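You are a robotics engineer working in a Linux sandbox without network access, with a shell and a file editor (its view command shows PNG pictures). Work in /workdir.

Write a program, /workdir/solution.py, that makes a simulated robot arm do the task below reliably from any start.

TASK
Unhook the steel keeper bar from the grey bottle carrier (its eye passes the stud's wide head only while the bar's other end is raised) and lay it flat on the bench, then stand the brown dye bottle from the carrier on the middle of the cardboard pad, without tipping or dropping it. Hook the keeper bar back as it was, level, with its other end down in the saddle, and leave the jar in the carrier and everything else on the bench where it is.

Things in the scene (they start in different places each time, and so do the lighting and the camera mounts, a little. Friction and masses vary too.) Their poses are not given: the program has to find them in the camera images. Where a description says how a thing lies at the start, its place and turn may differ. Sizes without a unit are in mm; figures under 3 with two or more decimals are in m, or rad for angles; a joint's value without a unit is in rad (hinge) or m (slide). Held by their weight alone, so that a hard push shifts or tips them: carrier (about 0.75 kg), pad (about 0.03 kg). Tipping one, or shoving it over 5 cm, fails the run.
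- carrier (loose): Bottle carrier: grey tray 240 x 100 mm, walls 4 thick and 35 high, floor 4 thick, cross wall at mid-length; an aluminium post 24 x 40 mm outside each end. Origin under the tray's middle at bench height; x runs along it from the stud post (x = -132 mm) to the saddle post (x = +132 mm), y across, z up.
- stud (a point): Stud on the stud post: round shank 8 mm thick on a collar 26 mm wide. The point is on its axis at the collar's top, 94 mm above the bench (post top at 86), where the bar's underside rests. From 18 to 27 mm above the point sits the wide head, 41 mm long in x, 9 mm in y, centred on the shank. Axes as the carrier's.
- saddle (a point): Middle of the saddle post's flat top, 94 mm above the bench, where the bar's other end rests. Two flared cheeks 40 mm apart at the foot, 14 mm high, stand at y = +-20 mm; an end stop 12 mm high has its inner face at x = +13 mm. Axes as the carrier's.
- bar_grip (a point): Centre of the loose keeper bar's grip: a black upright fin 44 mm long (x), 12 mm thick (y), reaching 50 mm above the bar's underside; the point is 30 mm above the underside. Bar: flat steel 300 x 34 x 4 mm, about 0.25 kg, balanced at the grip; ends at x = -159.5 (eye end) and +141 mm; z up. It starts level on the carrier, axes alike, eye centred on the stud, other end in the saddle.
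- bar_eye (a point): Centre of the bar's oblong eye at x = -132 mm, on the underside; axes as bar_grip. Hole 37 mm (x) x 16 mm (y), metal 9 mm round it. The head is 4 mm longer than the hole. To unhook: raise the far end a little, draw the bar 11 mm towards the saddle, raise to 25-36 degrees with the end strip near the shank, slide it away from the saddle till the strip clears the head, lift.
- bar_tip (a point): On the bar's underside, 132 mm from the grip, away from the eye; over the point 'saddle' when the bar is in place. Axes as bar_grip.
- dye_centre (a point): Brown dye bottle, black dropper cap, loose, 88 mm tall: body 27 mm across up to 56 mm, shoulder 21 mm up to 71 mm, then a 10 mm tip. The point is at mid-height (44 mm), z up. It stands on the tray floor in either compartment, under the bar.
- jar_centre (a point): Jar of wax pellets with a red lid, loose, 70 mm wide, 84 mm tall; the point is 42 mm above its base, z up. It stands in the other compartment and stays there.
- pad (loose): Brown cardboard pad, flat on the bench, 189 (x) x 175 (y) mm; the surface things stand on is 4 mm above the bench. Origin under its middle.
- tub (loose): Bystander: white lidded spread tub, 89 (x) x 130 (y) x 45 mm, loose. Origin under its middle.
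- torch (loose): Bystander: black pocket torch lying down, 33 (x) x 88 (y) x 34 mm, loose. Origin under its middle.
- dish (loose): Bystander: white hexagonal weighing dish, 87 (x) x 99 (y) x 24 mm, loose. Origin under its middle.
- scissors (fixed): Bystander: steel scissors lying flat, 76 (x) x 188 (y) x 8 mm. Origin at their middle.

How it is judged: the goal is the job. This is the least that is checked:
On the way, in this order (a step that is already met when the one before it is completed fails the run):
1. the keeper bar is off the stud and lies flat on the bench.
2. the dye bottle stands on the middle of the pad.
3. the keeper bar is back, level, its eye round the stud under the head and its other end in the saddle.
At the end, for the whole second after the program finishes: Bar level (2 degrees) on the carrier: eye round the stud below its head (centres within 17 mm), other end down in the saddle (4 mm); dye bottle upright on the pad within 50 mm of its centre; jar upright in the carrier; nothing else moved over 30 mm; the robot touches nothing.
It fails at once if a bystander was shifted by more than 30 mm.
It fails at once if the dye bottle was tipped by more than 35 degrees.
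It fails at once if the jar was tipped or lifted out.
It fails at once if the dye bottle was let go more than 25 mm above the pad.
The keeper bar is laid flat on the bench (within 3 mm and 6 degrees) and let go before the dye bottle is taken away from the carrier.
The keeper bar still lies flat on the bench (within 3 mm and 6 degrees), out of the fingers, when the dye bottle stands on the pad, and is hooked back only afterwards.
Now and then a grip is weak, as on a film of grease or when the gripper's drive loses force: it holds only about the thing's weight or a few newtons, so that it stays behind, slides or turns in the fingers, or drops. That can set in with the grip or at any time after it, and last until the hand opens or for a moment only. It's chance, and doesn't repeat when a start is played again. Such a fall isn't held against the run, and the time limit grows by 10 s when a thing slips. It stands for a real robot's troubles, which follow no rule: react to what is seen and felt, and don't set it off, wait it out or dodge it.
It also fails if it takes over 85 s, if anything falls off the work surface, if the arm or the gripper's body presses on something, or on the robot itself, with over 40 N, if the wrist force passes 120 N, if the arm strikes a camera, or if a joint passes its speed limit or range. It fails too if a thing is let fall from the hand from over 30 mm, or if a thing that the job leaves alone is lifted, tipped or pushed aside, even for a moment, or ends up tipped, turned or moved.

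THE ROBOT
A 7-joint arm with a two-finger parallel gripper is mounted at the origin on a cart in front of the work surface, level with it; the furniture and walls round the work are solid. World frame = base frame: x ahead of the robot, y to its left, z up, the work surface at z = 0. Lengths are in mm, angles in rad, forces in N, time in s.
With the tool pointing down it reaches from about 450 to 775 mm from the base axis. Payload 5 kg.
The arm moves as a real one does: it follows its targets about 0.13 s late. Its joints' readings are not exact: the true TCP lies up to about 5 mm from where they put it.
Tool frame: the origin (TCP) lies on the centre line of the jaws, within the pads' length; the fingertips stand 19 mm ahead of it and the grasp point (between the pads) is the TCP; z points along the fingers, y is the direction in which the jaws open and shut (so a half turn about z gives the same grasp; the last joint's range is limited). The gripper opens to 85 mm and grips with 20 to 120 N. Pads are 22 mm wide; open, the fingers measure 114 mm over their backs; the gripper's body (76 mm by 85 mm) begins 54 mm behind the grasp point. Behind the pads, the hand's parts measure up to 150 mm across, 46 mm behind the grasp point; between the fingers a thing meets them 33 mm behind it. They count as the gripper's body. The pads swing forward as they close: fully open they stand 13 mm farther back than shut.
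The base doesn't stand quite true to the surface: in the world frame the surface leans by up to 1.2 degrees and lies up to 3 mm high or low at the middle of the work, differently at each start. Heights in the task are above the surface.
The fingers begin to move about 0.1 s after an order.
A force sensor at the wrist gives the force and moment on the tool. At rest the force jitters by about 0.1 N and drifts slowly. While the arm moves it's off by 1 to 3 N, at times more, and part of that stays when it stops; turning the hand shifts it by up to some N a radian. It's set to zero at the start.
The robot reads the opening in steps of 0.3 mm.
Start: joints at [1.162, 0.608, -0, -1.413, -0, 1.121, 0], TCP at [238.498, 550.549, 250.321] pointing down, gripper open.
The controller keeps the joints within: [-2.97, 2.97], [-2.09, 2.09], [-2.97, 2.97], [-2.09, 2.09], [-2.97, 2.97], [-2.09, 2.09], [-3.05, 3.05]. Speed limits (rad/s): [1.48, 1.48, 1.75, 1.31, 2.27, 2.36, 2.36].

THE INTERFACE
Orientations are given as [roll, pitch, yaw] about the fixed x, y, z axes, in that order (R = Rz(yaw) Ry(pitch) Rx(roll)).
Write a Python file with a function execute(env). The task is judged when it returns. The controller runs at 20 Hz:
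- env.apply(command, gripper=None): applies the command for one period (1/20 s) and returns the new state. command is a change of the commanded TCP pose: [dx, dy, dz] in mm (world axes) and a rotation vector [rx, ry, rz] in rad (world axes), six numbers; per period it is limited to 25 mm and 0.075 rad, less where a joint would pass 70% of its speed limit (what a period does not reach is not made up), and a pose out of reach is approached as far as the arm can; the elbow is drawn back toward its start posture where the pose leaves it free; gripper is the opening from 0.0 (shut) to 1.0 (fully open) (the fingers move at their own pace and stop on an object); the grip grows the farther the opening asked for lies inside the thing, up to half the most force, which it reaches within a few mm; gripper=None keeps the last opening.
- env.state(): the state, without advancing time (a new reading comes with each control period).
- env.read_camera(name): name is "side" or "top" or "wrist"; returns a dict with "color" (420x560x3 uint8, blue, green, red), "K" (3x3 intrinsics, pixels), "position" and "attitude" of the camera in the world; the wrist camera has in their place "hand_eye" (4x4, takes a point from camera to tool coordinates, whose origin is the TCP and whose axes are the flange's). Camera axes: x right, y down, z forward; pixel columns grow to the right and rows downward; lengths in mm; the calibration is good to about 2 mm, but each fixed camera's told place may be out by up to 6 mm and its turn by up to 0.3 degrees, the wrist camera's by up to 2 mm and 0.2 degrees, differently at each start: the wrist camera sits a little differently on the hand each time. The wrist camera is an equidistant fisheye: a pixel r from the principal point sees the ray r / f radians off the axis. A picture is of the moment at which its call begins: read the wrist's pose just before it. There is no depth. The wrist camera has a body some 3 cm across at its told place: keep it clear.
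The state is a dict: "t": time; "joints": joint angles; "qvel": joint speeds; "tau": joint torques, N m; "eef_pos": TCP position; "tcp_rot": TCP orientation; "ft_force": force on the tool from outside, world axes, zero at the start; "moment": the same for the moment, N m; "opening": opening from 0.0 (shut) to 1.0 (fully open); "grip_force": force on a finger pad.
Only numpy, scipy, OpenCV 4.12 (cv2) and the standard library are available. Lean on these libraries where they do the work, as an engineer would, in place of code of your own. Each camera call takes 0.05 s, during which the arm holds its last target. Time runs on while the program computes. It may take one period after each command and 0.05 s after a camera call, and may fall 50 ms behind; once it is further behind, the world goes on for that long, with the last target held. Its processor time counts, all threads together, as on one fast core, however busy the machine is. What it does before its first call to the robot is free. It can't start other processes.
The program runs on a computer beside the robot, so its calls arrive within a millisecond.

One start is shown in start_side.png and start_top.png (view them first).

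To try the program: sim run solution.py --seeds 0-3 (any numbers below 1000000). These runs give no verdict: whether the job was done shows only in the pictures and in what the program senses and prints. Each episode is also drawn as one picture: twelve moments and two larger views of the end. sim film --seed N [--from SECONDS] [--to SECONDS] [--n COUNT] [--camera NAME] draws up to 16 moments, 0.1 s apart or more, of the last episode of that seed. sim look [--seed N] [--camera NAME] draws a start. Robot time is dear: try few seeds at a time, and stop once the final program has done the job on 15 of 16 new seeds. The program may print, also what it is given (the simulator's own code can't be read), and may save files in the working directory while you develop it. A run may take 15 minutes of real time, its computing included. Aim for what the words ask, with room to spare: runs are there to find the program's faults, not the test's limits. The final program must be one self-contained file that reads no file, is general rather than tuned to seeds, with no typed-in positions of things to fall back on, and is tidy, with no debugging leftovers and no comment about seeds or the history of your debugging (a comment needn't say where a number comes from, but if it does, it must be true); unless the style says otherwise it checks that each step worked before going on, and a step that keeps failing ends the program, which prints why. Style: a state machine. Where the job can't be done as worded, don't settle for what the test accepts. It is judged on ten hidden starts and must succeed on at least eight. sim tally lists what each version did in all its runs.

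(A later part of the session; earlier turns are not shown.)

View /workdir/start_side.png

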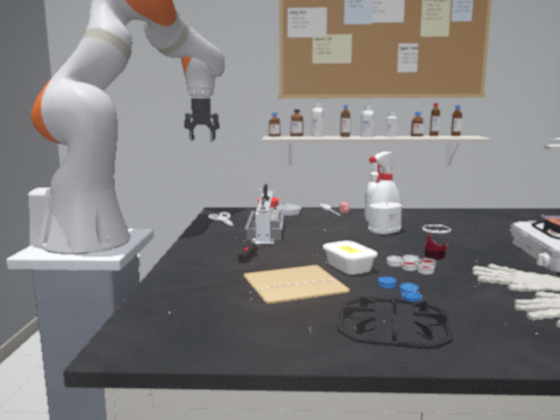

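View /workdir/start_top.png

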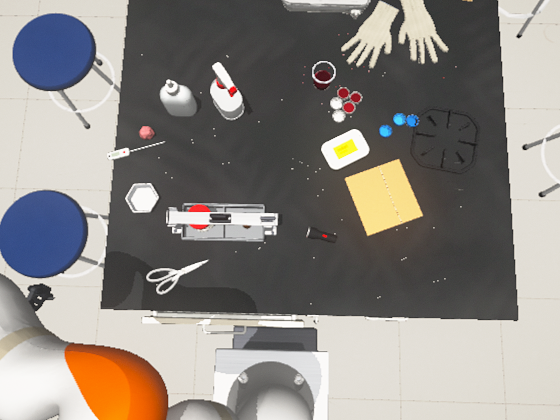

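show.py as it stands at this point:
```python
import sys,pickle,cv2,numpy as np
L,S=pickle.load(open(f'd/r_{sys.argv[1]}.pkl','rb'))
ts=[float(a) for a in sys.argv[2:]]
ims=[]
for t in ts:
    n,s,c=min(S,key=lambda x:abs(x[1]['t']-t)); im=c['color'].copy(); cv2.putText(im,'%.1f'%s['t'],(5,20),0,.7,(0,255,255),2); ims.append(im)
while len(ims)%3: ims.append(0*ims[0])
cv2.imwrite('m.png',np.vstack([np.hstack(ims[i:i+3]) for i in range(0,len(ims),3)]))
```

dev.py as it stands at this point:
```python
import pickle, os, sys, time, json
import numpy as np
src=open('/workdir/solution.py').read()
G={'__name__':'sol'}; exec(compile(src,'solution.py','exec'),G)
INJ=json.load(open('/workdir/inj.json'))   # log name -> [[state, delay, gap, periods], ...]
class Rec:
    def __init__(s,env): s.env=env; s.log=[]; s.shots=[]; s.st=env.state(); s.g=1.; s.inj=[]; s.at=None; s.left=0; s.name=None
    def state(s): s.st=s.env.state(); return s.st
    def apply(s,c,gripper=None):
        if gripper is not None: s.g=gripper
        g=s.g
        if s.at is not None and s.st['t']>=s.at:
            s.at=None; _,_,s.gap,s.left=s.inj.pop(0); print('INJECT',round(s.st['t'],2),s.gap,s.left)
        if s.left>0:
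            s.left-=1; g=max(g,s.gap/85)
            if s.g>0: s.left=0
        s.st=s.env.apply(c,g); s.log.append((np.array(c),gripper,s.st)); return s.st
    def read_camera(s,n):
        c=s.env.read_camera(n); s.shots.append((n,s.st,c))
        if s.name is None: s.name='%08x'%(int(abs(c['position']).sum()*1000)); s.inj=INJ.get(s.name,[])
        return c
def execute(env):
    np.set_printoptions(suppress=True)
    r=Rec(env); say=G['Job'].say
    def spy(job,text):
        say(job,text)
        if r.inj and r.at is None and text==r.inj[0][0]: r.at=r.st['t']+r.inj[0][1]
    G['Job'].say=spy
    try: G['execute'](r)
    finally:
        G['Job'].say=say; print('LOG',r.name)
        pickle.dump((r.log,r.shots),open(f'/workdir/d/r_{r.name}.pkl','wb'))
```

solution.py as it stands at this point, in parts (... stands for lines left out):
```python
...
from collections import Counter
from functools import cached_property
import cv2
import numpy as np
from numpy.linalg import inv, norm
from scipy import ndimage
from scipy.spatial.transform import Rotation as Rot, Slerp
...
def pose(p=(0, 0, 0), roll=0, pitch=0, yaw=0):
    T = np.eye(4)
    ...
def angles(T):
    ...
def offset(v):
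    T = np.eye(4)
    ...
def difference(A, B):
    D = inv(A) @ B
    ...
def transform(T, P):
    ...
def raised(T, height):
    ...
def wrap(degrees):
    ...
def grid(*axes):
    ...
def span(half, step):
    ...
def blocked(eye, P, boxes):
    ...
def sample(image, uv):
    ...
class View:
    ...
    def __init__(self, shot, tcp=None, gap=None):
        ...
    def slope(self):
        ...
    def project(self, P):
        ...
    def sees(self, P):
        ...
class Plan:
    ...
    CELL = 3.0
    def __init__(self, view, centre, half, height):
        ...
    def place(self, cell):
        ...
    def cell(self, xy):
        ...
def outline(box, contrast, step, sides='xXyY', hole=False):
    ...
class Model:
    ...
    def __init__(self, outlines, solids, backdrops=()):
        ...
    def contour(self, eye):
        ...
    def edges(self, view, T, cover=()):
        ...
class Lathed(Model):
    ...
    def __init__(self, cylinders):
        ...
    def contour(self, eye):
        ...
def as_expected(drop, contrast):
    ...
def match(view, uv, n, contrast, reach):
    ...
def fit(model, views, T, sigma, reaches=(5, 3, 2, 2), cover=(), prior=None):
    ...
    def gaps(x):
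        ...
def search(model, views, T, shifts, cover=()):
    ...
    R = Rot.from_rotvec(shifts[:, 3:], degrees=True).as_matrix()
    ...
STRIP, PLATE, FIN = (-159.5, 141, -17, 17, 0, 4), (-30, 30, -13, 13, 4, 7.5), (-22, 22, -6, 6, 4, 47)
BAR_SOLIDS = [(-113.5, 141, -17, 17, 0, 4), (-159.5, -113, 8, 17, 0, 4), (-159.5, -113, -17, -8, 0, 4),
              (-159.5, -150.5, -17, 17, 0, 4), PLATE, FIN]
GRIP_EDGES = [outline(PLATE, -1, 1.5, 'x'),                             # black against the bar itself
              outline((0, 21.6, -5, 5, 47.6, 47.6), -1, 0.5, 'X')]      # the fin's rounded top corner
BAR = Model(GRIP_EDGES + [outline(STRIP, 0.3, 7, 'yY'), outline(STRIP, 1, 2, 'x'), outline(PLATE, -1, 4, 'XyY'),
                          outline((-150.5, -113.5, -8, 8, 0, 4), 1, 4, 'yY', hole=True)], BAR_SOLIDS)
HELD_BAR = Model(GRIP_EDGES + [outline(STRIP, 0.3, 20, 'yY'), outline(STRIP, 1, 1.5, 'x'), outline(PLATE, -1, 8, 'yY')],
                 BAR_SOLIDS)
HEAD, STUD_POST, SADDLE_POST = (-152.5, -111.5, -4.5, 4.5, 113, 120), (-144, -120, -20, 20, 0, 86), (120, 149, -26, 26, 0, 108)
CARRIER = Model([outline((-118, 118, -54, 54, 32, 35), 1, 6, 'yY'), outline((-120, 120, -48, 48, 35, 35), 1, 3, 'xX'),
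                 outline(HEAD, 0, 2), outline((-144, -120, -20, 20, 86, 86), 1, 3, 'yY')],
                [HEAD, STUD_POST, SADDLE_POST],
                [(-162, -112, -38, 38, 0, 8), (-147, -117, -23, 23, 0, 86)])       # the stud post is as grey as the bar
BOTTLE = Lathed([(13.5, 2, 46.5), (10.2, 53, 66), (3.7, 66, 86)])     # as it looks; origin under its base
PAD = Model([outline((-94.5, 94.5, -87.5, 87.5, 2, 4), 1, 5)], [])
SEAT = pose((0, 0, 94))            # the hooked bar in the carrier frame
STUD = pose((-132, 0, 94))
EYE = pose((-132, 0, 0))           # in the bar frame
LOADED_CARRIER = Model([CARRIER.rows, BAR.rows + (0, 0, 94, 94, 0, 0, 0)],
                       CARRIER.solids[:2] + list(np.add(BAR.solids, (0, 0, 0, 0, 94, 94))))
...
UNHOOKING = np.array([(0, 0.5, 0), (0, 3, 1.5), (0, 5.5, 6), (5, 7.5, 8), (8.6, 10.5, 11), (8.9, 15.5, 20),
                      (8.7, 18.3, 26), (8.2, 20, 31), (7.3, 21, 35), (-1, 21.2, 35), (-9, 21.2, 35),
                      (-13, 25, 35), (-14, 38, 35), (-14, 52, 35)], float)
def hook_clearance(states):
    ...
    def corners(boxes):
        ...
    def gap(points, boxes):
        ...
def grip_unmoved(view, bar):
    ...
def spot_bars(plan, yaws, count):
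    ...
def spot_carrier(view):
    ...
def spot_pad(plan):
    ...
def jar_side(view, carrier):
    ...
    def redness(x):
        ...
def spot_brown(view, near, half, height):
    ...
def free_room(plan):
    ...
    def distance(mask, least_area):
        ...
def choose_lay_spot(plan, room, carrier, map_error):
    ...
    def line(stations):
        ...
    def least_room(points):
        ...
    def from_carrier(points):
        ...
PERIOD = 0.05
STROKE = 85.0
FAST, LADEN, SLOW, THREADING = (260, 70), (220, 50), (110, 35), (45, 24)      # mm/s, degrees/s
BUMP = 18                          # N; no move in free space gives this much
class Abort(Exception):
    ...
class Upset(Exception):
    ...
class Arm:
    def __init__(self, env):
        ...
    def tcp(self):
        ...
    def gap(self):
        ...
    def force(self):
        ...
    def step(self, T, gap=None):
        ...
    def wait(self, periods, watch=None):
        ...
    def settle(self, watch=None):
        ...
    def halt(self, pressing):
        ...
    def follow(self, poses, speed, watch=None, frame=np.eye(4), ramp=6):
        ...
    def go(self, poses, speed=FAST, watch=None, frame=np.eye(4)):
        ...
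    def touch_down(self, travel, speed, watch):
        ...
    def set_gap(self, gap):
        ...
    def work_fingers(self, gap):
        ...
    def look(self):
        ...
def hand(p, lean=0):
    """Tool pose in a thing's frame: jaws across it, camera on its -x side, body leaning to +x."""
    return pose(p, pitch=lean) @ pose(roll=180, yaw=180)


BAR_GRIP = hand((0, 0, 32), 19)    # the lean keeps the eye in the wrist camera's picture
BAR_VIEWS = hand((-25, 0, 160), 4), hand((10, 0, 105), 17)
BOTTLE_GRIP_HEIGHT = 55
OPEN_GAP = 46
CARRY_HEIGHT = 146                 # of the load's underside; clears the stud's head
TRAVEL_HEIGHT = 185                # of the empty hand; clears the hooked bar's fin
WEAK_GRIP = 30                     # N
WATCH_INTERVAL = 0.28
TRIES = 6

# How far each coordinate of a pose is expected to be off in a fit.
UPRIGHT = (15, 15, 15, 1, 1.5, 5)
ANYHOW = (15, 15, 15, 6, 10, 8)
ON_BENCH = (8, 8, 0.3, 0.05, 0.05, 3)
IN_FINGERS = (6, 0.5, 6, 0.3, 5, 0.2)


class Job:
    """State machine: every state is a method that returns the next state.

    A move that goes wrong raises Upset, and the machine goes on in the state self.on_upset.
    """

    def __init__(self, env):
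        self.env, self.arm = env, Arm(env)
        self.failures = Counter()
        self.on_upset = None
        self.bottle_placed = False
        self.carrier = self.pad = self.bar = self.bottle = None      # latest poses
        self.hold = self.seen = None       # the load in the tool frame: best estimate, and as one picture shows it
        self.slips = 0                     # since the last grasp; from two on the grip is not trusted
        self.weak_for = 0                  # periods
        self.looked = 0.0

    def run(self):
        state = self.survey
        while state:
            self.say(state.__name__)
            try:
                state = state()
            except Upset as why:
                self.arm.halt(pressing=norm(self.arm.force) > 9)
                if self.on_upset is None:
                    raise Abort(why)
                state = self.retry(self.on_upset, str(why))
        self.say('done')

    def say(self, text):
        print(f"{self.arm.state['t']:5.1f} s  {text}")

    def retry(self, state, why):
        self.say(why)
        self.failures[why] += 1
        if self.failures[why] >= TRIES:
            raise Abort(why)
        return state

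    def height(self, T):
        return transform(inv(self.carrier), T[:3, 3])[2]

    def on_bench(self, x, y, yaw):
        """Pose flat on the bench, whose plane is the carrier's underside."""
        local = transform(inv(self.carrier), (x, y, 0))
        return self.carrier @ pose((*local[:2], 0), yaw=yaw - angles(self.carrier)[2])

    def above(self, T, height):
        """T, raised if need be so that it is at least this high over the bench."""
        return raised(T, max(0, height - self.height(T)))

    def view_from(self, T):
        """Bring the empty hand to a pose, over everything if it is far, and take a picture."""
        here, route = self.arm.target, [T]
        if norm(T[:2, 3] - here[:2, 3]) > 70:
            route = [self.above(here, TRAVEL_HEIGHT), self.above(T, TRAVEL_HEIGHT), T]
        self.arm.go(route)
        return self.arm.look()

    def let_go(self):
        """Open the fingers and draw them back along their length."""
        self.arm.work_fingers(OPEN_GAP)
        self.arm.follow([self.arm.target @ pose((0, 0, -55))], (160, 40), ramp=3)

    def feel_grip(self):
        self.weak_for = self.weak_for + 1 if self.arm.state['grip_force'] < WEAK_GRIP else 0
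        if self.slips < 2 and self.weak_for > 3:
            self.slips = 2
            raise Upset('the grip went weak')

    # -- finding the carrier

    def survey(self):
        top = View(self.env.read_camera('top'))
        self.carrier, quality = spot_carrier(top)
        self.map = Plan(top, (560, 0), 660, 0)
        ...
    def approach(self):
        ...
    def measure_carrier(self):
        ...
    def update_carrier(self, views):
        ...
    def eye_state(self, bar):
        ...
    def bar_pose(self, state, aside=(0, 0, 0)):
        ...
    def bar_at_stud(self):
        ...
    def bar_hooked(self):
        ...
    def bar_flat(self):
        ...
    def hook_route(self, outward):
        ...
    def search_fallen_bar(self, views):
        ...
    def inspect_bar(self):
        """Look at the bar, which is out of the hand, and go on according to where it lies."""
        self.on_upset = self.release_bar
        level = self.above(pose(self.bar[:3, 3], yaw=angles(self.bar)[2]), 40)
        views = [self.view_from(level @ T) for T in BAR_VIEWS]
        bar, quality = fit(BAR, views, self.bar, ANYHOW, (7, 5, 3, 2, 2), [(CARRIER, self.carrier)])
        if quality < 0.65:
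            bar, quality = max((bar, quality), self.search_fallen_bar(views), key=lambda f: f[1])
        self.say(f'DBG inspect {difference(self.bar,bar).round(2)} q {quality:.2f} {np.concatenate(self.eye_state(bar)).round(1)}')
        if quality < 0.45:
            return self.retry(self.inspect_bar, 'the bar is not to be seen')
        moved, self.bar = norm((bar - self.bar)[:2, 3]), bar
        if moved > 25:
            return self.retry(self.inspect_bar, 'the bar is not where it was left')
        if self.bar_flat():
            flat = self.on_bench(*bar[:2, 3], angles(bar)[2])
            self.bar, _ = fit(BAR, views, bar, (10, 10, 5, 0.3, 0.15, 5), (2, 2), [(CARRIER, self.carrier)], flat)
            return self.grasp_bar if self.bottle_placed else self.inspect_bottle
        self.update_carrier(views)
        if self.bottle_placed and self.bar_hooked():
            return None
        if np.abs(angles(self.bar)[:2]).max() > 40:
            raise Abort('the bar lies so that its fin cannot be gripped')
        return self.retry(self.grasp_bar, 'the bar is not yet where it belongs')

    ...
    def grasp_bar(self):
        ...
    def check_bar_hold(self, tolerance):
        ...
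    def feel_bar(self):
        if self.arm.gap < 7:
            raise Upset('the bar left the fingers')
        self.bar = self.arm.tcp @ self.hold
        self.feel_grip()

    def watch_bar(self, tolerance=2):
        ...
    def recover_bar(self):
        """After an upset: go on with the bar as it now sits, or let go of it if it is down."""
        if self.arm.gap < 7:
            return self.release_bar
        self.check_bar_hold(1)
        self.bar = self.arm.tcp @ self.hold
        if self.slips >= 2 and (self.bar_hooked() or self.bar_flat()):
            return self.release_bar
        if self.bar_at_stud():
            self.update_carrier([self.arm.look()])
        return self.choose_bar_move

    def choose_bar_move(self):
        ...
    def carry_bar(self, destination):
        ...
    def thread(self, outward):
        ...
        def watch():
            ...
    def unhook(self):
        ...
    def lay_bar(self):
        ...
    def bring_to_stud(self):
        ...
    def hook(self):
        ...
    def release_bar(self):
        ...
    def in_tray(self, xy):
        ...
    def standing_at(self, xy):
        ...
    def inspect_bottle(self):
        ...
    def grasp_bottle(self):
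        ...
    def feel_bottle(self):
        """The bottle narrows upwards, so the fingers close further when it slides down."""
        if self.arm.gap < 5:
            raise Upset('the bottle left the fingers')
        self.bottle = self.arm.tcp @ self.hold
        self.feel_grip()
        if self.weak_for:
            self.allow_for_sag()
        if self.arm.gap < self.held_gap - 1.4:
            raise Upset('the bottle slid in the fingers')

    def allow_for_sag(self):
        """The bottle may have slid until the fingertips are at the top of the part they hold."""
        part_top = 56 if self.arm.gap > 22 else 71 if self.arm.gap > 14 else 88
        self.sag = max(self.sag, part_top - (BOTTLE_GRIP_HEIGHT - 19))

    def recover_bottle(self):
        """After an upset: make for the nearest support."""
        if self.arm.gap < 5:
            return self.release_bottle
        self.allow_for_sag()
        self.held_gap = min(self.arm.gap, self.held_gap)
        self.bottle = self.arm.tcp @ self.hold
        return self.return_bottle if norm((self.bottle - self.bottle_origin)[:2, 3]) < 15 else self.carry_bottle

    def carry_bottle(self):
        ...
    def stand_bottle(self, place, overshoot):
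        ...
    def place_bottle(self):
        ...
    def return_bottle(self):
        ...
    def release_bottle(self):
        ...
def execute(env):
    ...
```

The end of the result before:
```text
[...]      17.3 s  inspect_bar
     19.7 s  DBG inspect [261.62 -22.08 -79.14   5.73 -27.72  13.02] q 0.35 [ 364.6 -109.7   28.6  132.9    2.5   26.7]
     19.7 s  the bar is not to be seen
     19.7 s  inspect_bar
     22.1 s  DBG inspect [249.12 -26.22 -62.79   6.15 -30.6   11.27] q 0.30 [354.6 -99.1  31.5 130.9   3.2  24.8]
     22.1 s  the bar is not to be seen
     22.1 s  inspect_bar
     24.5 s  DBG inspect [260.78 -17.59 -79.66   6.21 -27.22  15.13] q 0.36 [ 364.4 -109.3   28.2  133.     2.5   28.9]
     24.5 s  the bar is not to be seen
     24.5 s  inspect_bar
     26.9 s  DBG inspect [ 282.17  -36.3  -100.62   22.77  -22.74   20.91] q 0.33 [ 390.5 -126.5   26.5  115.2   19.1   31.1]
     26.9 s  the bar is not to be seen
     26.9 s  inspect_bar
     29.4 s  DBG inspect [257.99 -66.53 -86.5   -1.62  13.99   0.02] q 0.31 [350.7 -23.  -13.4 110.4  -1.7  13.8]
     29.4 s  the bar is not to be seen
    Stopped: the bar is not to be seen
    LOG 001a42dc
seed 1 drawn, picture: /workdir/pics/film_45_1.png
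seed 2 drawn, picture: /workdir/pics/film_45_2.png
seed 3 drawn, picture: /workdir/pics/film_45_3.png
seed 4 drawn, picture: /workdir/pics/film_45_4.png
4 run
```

```bash
cd /workdir; python3 -c "
import cv2,numpy as np
cv2.imwrite('m2.png',np.vstack([cv2.imread(f'pics/film_45_{i}.png')[675:] for i in (2,3,4)]))"; python3 show.py 001a889d 14.2 15.2 10.4; cp m.png a.png; python3 show.py 001a1531 16.2 17.2 12.6; cp m.png b.png; python3 show.py 001a42dc 16.2 17.2 13.2; python3 -c "
import cv2,numpy as np
cv2.imwrite('m.png',np.vstack([cv2.imread(f) for f in ('a.png','b.png','m.png')]))"
```

View /workdir/m.png

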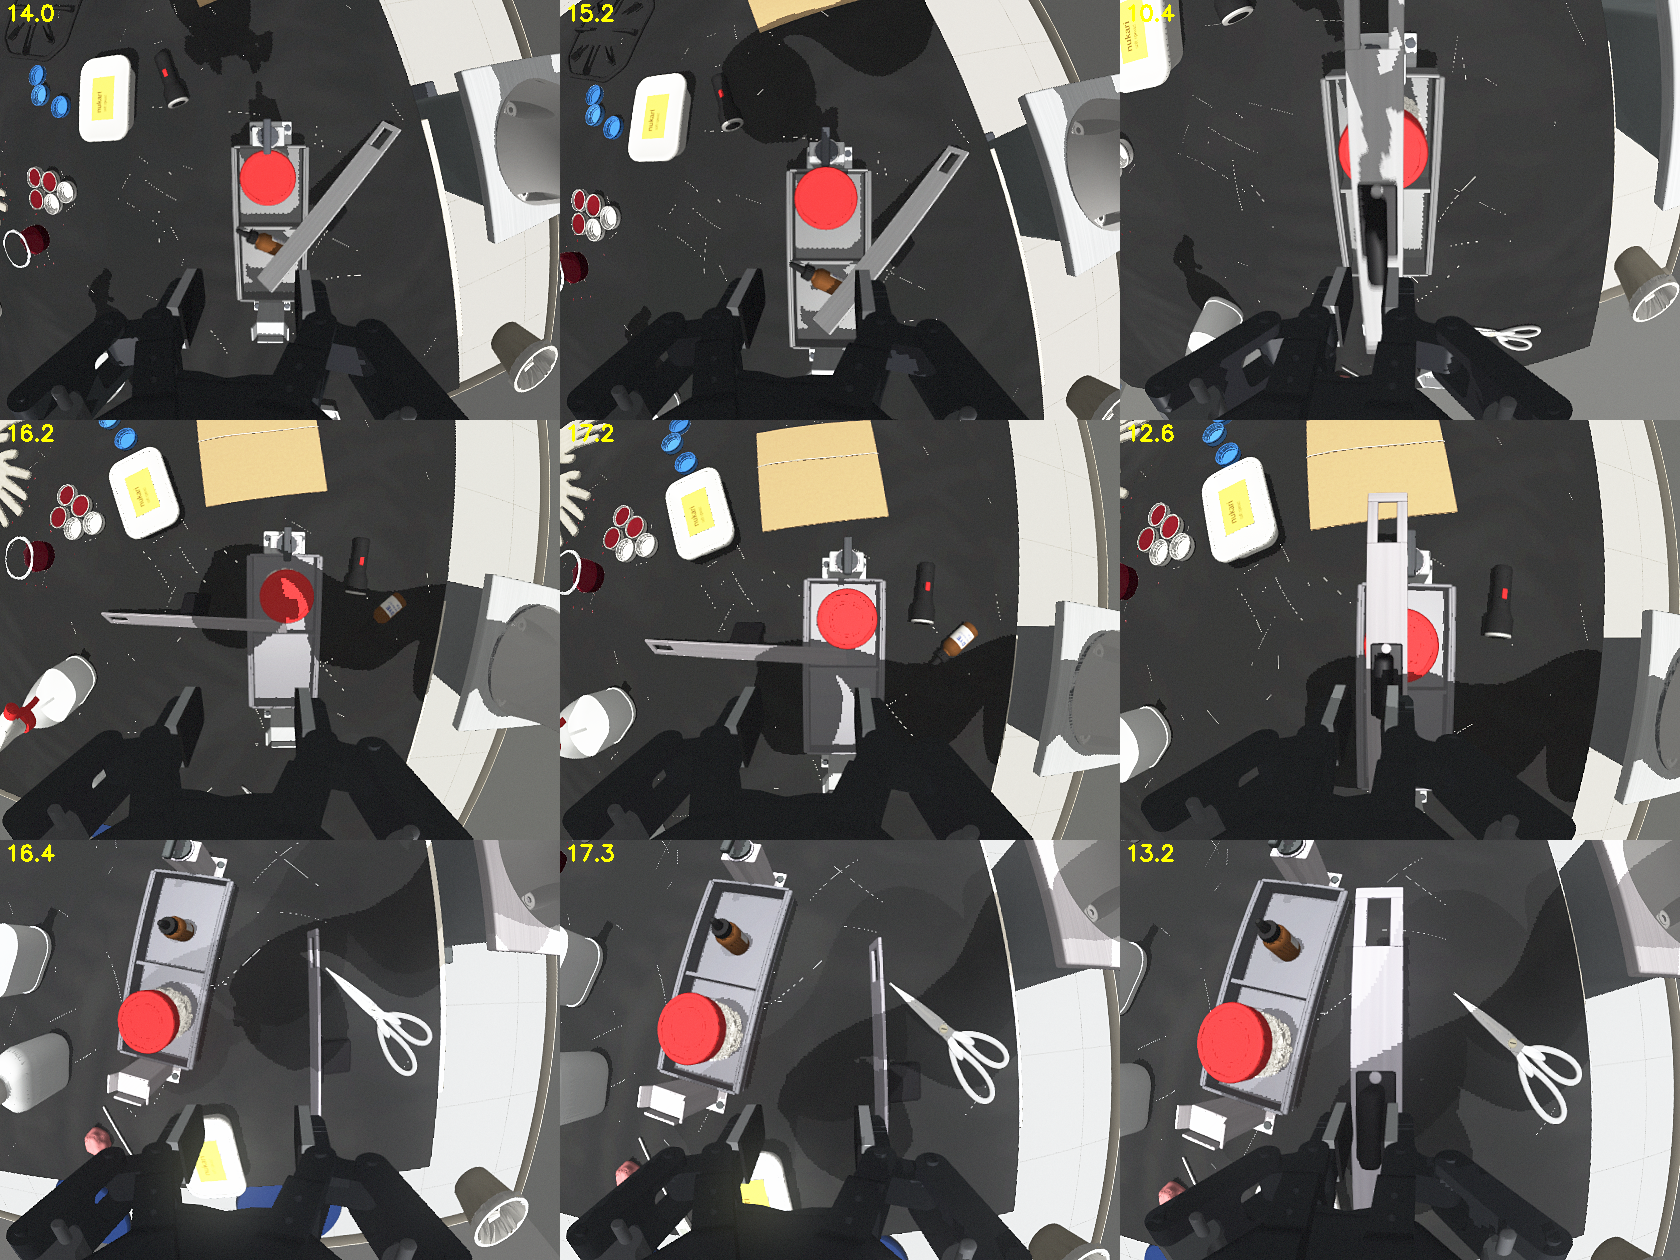

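```bash
cd /workdir; python3 - <<'E'
s=open('solution.py').read()
def rep(a,b,n=1):
    global s
    assert a in s,a
    s=s.replace(a,b)
a=s.index("    def feel_grip("); b=s.index("    # -- finding the carrier")
s=s[:a]+'''    def grip_gave_way(self):
        """True once, when the pads' force has stayed low for more than a moment."""
        self.weak_for = self.weak_for + 1 if self.arm.state['grip_force'] < WEAK_GRIP else 0
        if self.weak_for==1: self.say('DBG dip')
        if self.slips >= 2 or self.weak_for < 4:
            return False
        self.say('the grip went weak')
        self.slips = 2
        return True

'''+s[b:]
rep("""        self.bar = self.arm.tcp @ self.hold
        self.feel_grip()
""","""        self.bar = self.arm.tcp @ self.hold
        if self.grip_gave_way() and self.choose_bar_move() != self.state:
            raise Upset('turning back with the bar')
""")
rep("""        self.feel_grip()
        if self.weak_for:
""","""        if self.grip_gave_way() and self.bottle_over_origin():
            raise Upset('turning back with the bottle')
        if self.weak_for:
""")
rep("return self.return_bottle if norm((self.bottle - self.bottle_origin)[:2, 3]) < 15 else self.carry_bottle","return self.return_bottle if self.bottle_over_origin() else self.carry_bottle")
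rep("    def allow_for_sag(","""    def bottle_over_origin(self):
        return norm((self.bottle - self.bottle_origin)[:2, 3]) < 12

    def allow_for_sag(""")
a=s.index("        state = self.survey\n"); b=s.index("        self.say('done')")
s=s[:a]+'''        while self.state:
            self.say(self.state.__name__)
            try:
                self.state = self.state()
            except Upset as why:
                self.arm.halt(pressing=norm(self.arm.force) > 9)
                if self.on_upset is None:
                    raise Abort(why)
                self.state = self.retry(self.on_upset, str(why))
'''+s[b:]
rep("        self.on_upset = None\n","        self.state, self.on_upset = self.survey, None\n")
rep("""        if quality < 0.45:
            return self.retry(self.inspect_bar""","""        if quality < 0.55:
            return self.retry(self.inspect_bar""")
open('solution.py','w').write(s)
E
echo '{}' > inj.json
cat > brief.sh <<'E'
grep -vE "s  (survey|approach|measure_carrier|grasp_bar|choose_bar_move|release_bar|inspect_bar|inspect_bottle|grasp_bottle|release_bottle|place_bottle)$|DBG felt|printed:|drawn|DBG (carrier|upd carrier|inspect|grasp|pad|bottle).* q (0\.[789]|1\.)|DBG grasp gap 2[34]" "$1"
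E
sim run dev.py --seeds 9,13-23 > o.txt; sh brief.sh o.txt
```

```text
seed 9: ran (49.49 s, 0.24 s of it while the program computed)
  peaks (forces smoothed over 0.04 s; joint_speed as a share of its limit): {'wrist_N': 25.18, 'joint_speed': 0.56}
      6.6 s  unhook
     11.0 s  lay_bar
     16.3 s  DBG touch [ 0.   0.1 -0.5  0.  -0.   0. ] [-1.1 -0.1 -2.4]
     23.4 s  carry_bottle
     29.8 s  DBG touch [-0.1 -0.   1.3 -0.   0.  -0. ] [-1.6 -0.3  1.8]
     37.3 s  bring_to_stud
     40.7 s  hook
     48.0 s  done
    LOG 001a4126
seed 13: ran (67.57 s, 0.27 s of it while the program computed)
  peaks (forces smoothed over 0.04 s; joint_speed as a share of its limit): {'wrist_N': 16.43, 'joint_speed': 0.51}
      7.0 s  unhook
      7.1 s  DBG dip
      7.2 s  the grip went weak
      8.5 s  turning back with the bar
      8.5 s  recover_bar
      8.5 s  DBG hold [ 0.1  0.1 -3.4  0.   0.7 -0. ] q 1.00 eye [ 0.1  2.1  1.4  0.3  0.1 -0. ] F [ 1.5  0.5 -3. ] g 64
     11.7 s  the bar is not yet where it belongs
     13.4 s  unhook
     17.9 s  lay_bar
     23.7 s  DBG touch [-0.2 -0.1 -0.8 -0.   0.  -0. ] [ 1.2  0.2 -0. ]
     28.3 s  DBG upd carrier [ 0.16 -0.38  0.13  0.01 -0.01  0.05] q 0.61
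     30.5 s  DBG dip
     30.6 s  the grip went weak
     30.9 s  turning back with the bottle
     30.9 s  recover_bottle
     30.9 s  return_bottle
     32.5 s  DBG touch [-0.   0.  -0.3  0.   0.  -0. ] [1.7 0.6 1.8]
     34.2 s  DBG upd carrier [ 0.    0.16  0.11  0.01 -0.01  0.03] q 0.52
     36.4 s  DBG dip
     36.5 s  the grip went weak
     36.8 s  turning back with the bottle
     36.8 s  recover_bottle
     36.8 s  return_bottle
     38.1 s  DBG touch [-0.   0.  -0.3  0.   0.  -0. ] [ 1.2  0.3 -0.2]
     39.8 s  DBG upd carrier [ 0.02  0.01  0.09  0.01 -0.01  0.  ] q 0.50
     42.1 s  carry_bottle
     46.9 s  DBG touch [ 0.   0.1  3.7  0.   0.  -0. ] [1.9 0.  0.2]
     54.6 s  bring_to_stud
     58.9 s  hook
     66.1 s  done
    LOG 001abd0f
seed 14: ran (52.67 s, 0.32 s of it while the program computed)
  peaks (forces smoothed over 0.04 s; joint_speed as a share of its limit): {'wrist_N': 25.94, 'joint_speed': 0.59}
      6.4 s  unhook
     10.9 s  lay_bar
     15.9 s  DBG touch [-0.   0.  -0.1  0.   0.   0. ] [-0.1 -0.3  2.1]
     20.3 s  DBG upd carrier [-0.5  -0.46  0.12  0.    0.   -0.02] q 0.49
     22.5 s  DBG dip
     22.6 s  the grip went weak
     22.9 s  turning back with the bottle
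     22.9 s  recover_bottle
     22.9 s  return_bottle
     24.4 s  DBG touch [ 0.   0.  -0.2  0.   0.   0. ] [-0.3  0.3 -0.4]
     26.0 s  DBG upd carrier [ 0.16  0.07  0.16  0.   -0.01  0.  ] q 0.49
     28.5 s  carry_bottle
     33.6 s  DBG touch [-0.1 -0.   3.5 -0.   0.   0. ] [-0.1  0.1 -0.9]
     40.6 s  bring_to_stud
     44.0 s  hook
     51.2 s  done
    LOG 001957b1
seed 15: ran (50.35 s, 0.35 s of it while the program computed)
  peaks (forces smoothed over 0.04 s; joint_speed as a share of its limit): {'wrist_N': 28.66, 'joint_speed': 0.6}
      6.8 s  unhook
     11.2 s  lay_bar
     17.1 s  DBG touch [-0.   0.1  0.   0.   0.   0. ] [-0.2 -0.9 -1.9]
     21.6 s  DBG upd carrier [-0.2  -0.6   0.16  0.   -0.02  0.01] q 0.69
     24.0 s  carry_bottle
     29.1 s  DBG touch [-0.1  0.   3.4 -0.   0.  -0. ] [-0.8 -0.7 -0.1]
     37.1 s  bring_to_stud
     41.6 s  hook
     48.9 s  done
    LOG 001a1889
seed 16: ran (50.69 s, 0.29 s of it while the program computed)
  peaks (forces smoothed over 0.04 s; joint_speed as a share of its limit): {'wrist_N': 17.84, 'joint_speed': 0.49}
      7.2 s  unhook
     11.6 s  lay_bar
     16.9 s  DBG touch [-0.   0.  -0.6  0.   0.  -0. ] [-1.   0.5  2.5]
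     21.5 s  DBG upd carrier [-0.46 -0.71  0.1   0.01 -0.01 -0.01] q 0.57
     24.0 s  carry_bottle
     29.4 s  DBG touch [ 0.1  0.2  3.5  0.  -0.   0. ] [-0.6  1.1 -0.1]
     38.0 s  bring_to_stud
     42.1 s  hook
     49.2 s  done
    LOG 001a240a
seed 17: ran (55.02 s, 0.27 s of it while the program computed)
  peaks (forces smoothed over 0.04 s; joint_speed as a share of its limit): {'wrist_N': 17.54, 'joint_speed': 0.69}
      6.9 s  unhook
     11.8 s  lay_bar
     17.3 s  DBG touch [0.  0.  0.7 0.  0.  0. ] [ 0.7 -0.8  0.6]
    DBG miss [-0.76 -2.26 -0.14 -0.02  0.28 -0.  ]
     24.2 s  DBG dip
     24.3 s  the grip went weak
     24.6 s  turning back with the bottle
     24.6 s  recover_bottle
     24.6 s  return_bottle
     26.1 s  DBG touch [-0.   0.  -0.3  0.  -0.  -0. ] [ 0.1 -0.7  2.8]
     30.2 s  carry_bottle
     35.6 s  DBG touch [-0.1 -0.   3.6 -0.   0.  -0. ] [ 0.1 -0.5  0.4]
     42.7 s  bring_to_stud
     46.0 s  hook
     53.6 s  done
    LOG 001a0559
seed 18: ran (48.72 s, 0.27 s of it while the program computed)
  peaks (forces smoothed over 0.04 s; joint_speed as a share of its limit): {'wrist_N': 23.97, 'joint_speed': 0.52}
      6.7 s  unhook
     11.1 s  lay_bar
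     16.5 s  DBG touch [-0.   0.1 -0.3  0.   0.   0. ] [ 1.  -0.6 -1.7]
     20.8 s  DBG upd carrier [-0.19 -0.73  0.18  0.   -0.01  0.04] q 0.53
     23.2 s  carry_bottle
     28.4 s  DBG touch [-0.  -0.1  3.3 -0.   0.  -0. ] [ 0.8 -0.6 -0.2]
     36.3 s  bring_to_stud
     40.1 s  hook
     47.3 s  done
    LOG 0019c715
seed 19: ran (52.0 s, 0.3 s of it while the program computed)
  peaks (forces smoothed over 0.04 s; joint_speed as a share of its limit): {'wrist_N': 19.38, 'joint_speed': 0.53}
      6.7 s  unhook
     11.1 s  lay_bar
     16.8 s  DBG touch [ 0.   0.1  0.1  0.  -0.   0. ] [-0.2  0.3 -2.2]
     22.2 s  DBG upd carrier [ 0.04 -0.67  0.2   0.   -0.01  0.02] q 0.51
     24.4 s  DBG dip
     24.7 s  carry_bottle
     30.6 s  DBG touch [ 0.1 -0.2 10.3 -0.   0.  -0. ] [-1.   0.2  3.1]
     38.2 s  bring_to_stud
     43.0 s  hook
     50.5 s  done
    LOG 001a32e8
seed 20: ran (49.9 s, 0.3 s of it while the program computed)
  peaks (forces smoothed over 0.04 s; joint_speed as a share of its limit): {'wrist_N': 21.35, 'joint_speed': 0.48}
      6.5 s  unhook
     10.9 s  lay_bar
     15.9 s  DBG touch [-0.  -0.1  0.6 -0.   0.  -0. ] [ 1.  -1.4  1.9]
     23.0 s  carry_bottle
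     30.1 s  DBG touch [ 0.   0.1  3.6  0.  -0.   0. ] [ 0.5 -1.5  0.1]
     37.7 s  bring_to_stud
     41.1 s  hook
     48.4 s  done
    LOG 001a6c52
seed 21: ran (49.71 s, 0.16 s of it while the program computed)
  peaks (forces smoothed over 0.04 s; joint_speed as a share of its limit): {'wrist_N': 25.54, 'joint_speed': 0.57}
      6.7 s  unhook
     11.1 s  lay_bar
     16.3 s  DBG touch [-0.   0.  -0.5  0.   0.  -0. ] [ 0.1 -0.  -2.1]
     23.2 s  carry_bottle
     29.5 s  DBG touch [-0.   0.1  2.8  0.   0.   0. ] [ 0.3 -0.1  0.5]
     37.4 s  bring_to_stud
     41.2 s  hook
     48.4 s  done
    LOG 001af6ee
seed 22: ran (56.69 s, 0.24 s of it while the program computed)
  peaks (forces smoothed over 0.04 s; joint_speed as a share of its limit): {'wrist_N': 22.93, 'joint_speed': 0.6}
      6.8 s  unhook
     11.3 s  lay_bar
     18.0 s  DBG touch [-0.  -0.   0.5 -0.   0.   0. ] [ 0.5  0.4 -0.4]
     22.9 s  DBG upd carrier [-0.05 -0.43  0.2   0.01 -0.02  0.05] q 0.63
     25.1 s  DBG dip
     25.3 s  the grip went weak
     25.5 s  turning back with the bottle
     25.5 s  recover_bottle
     25.5 s  return_bottle
     27.1 s  DBG touch [-0.   0.  -0.3  0.  -0.   0. ] [-0.   0.3  1.2]
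     31.2 s  carry_bottle
     36.6 s  DBG touch [-0.1  0.1  3.5 -0.   0.   0. ] [ 0.1  0.2 -0.3]
     43.6 s  bring_to_stud
     48.0 s  hook
     55.3 s  done
    LOG 001abe72
seed 23: ran (51.73 s, 0.13 s of it while the program computed)
  peaks (forces smoothed over 0.04 s; joint_speed as a share of its limit): {'wrist_N': 20.62, 'joint_speed': 0.54}
      6.8 s  unhook
     11.2 s  lay_bar
     18.0 s  DBG touch [ 0.   0.1 -0.7  0.   0.   0. ] [-1.7 -0.4 -2. ]
     23.0 s  DBG upd carrier [-0.12 -0.68  0.1   0.01  0.    0.06] q 0.47
     25.4 s  carry_bottle
     30.1 s  DBG touch [-0.  -0.1  3.4 -0.   0.  -0. ] [-3.3  0.1  2.9]
     38.4 s  bring_to_stud
     43.0 s  hook
     50.3 s  done
    LOG 001a22ed
12 run
```

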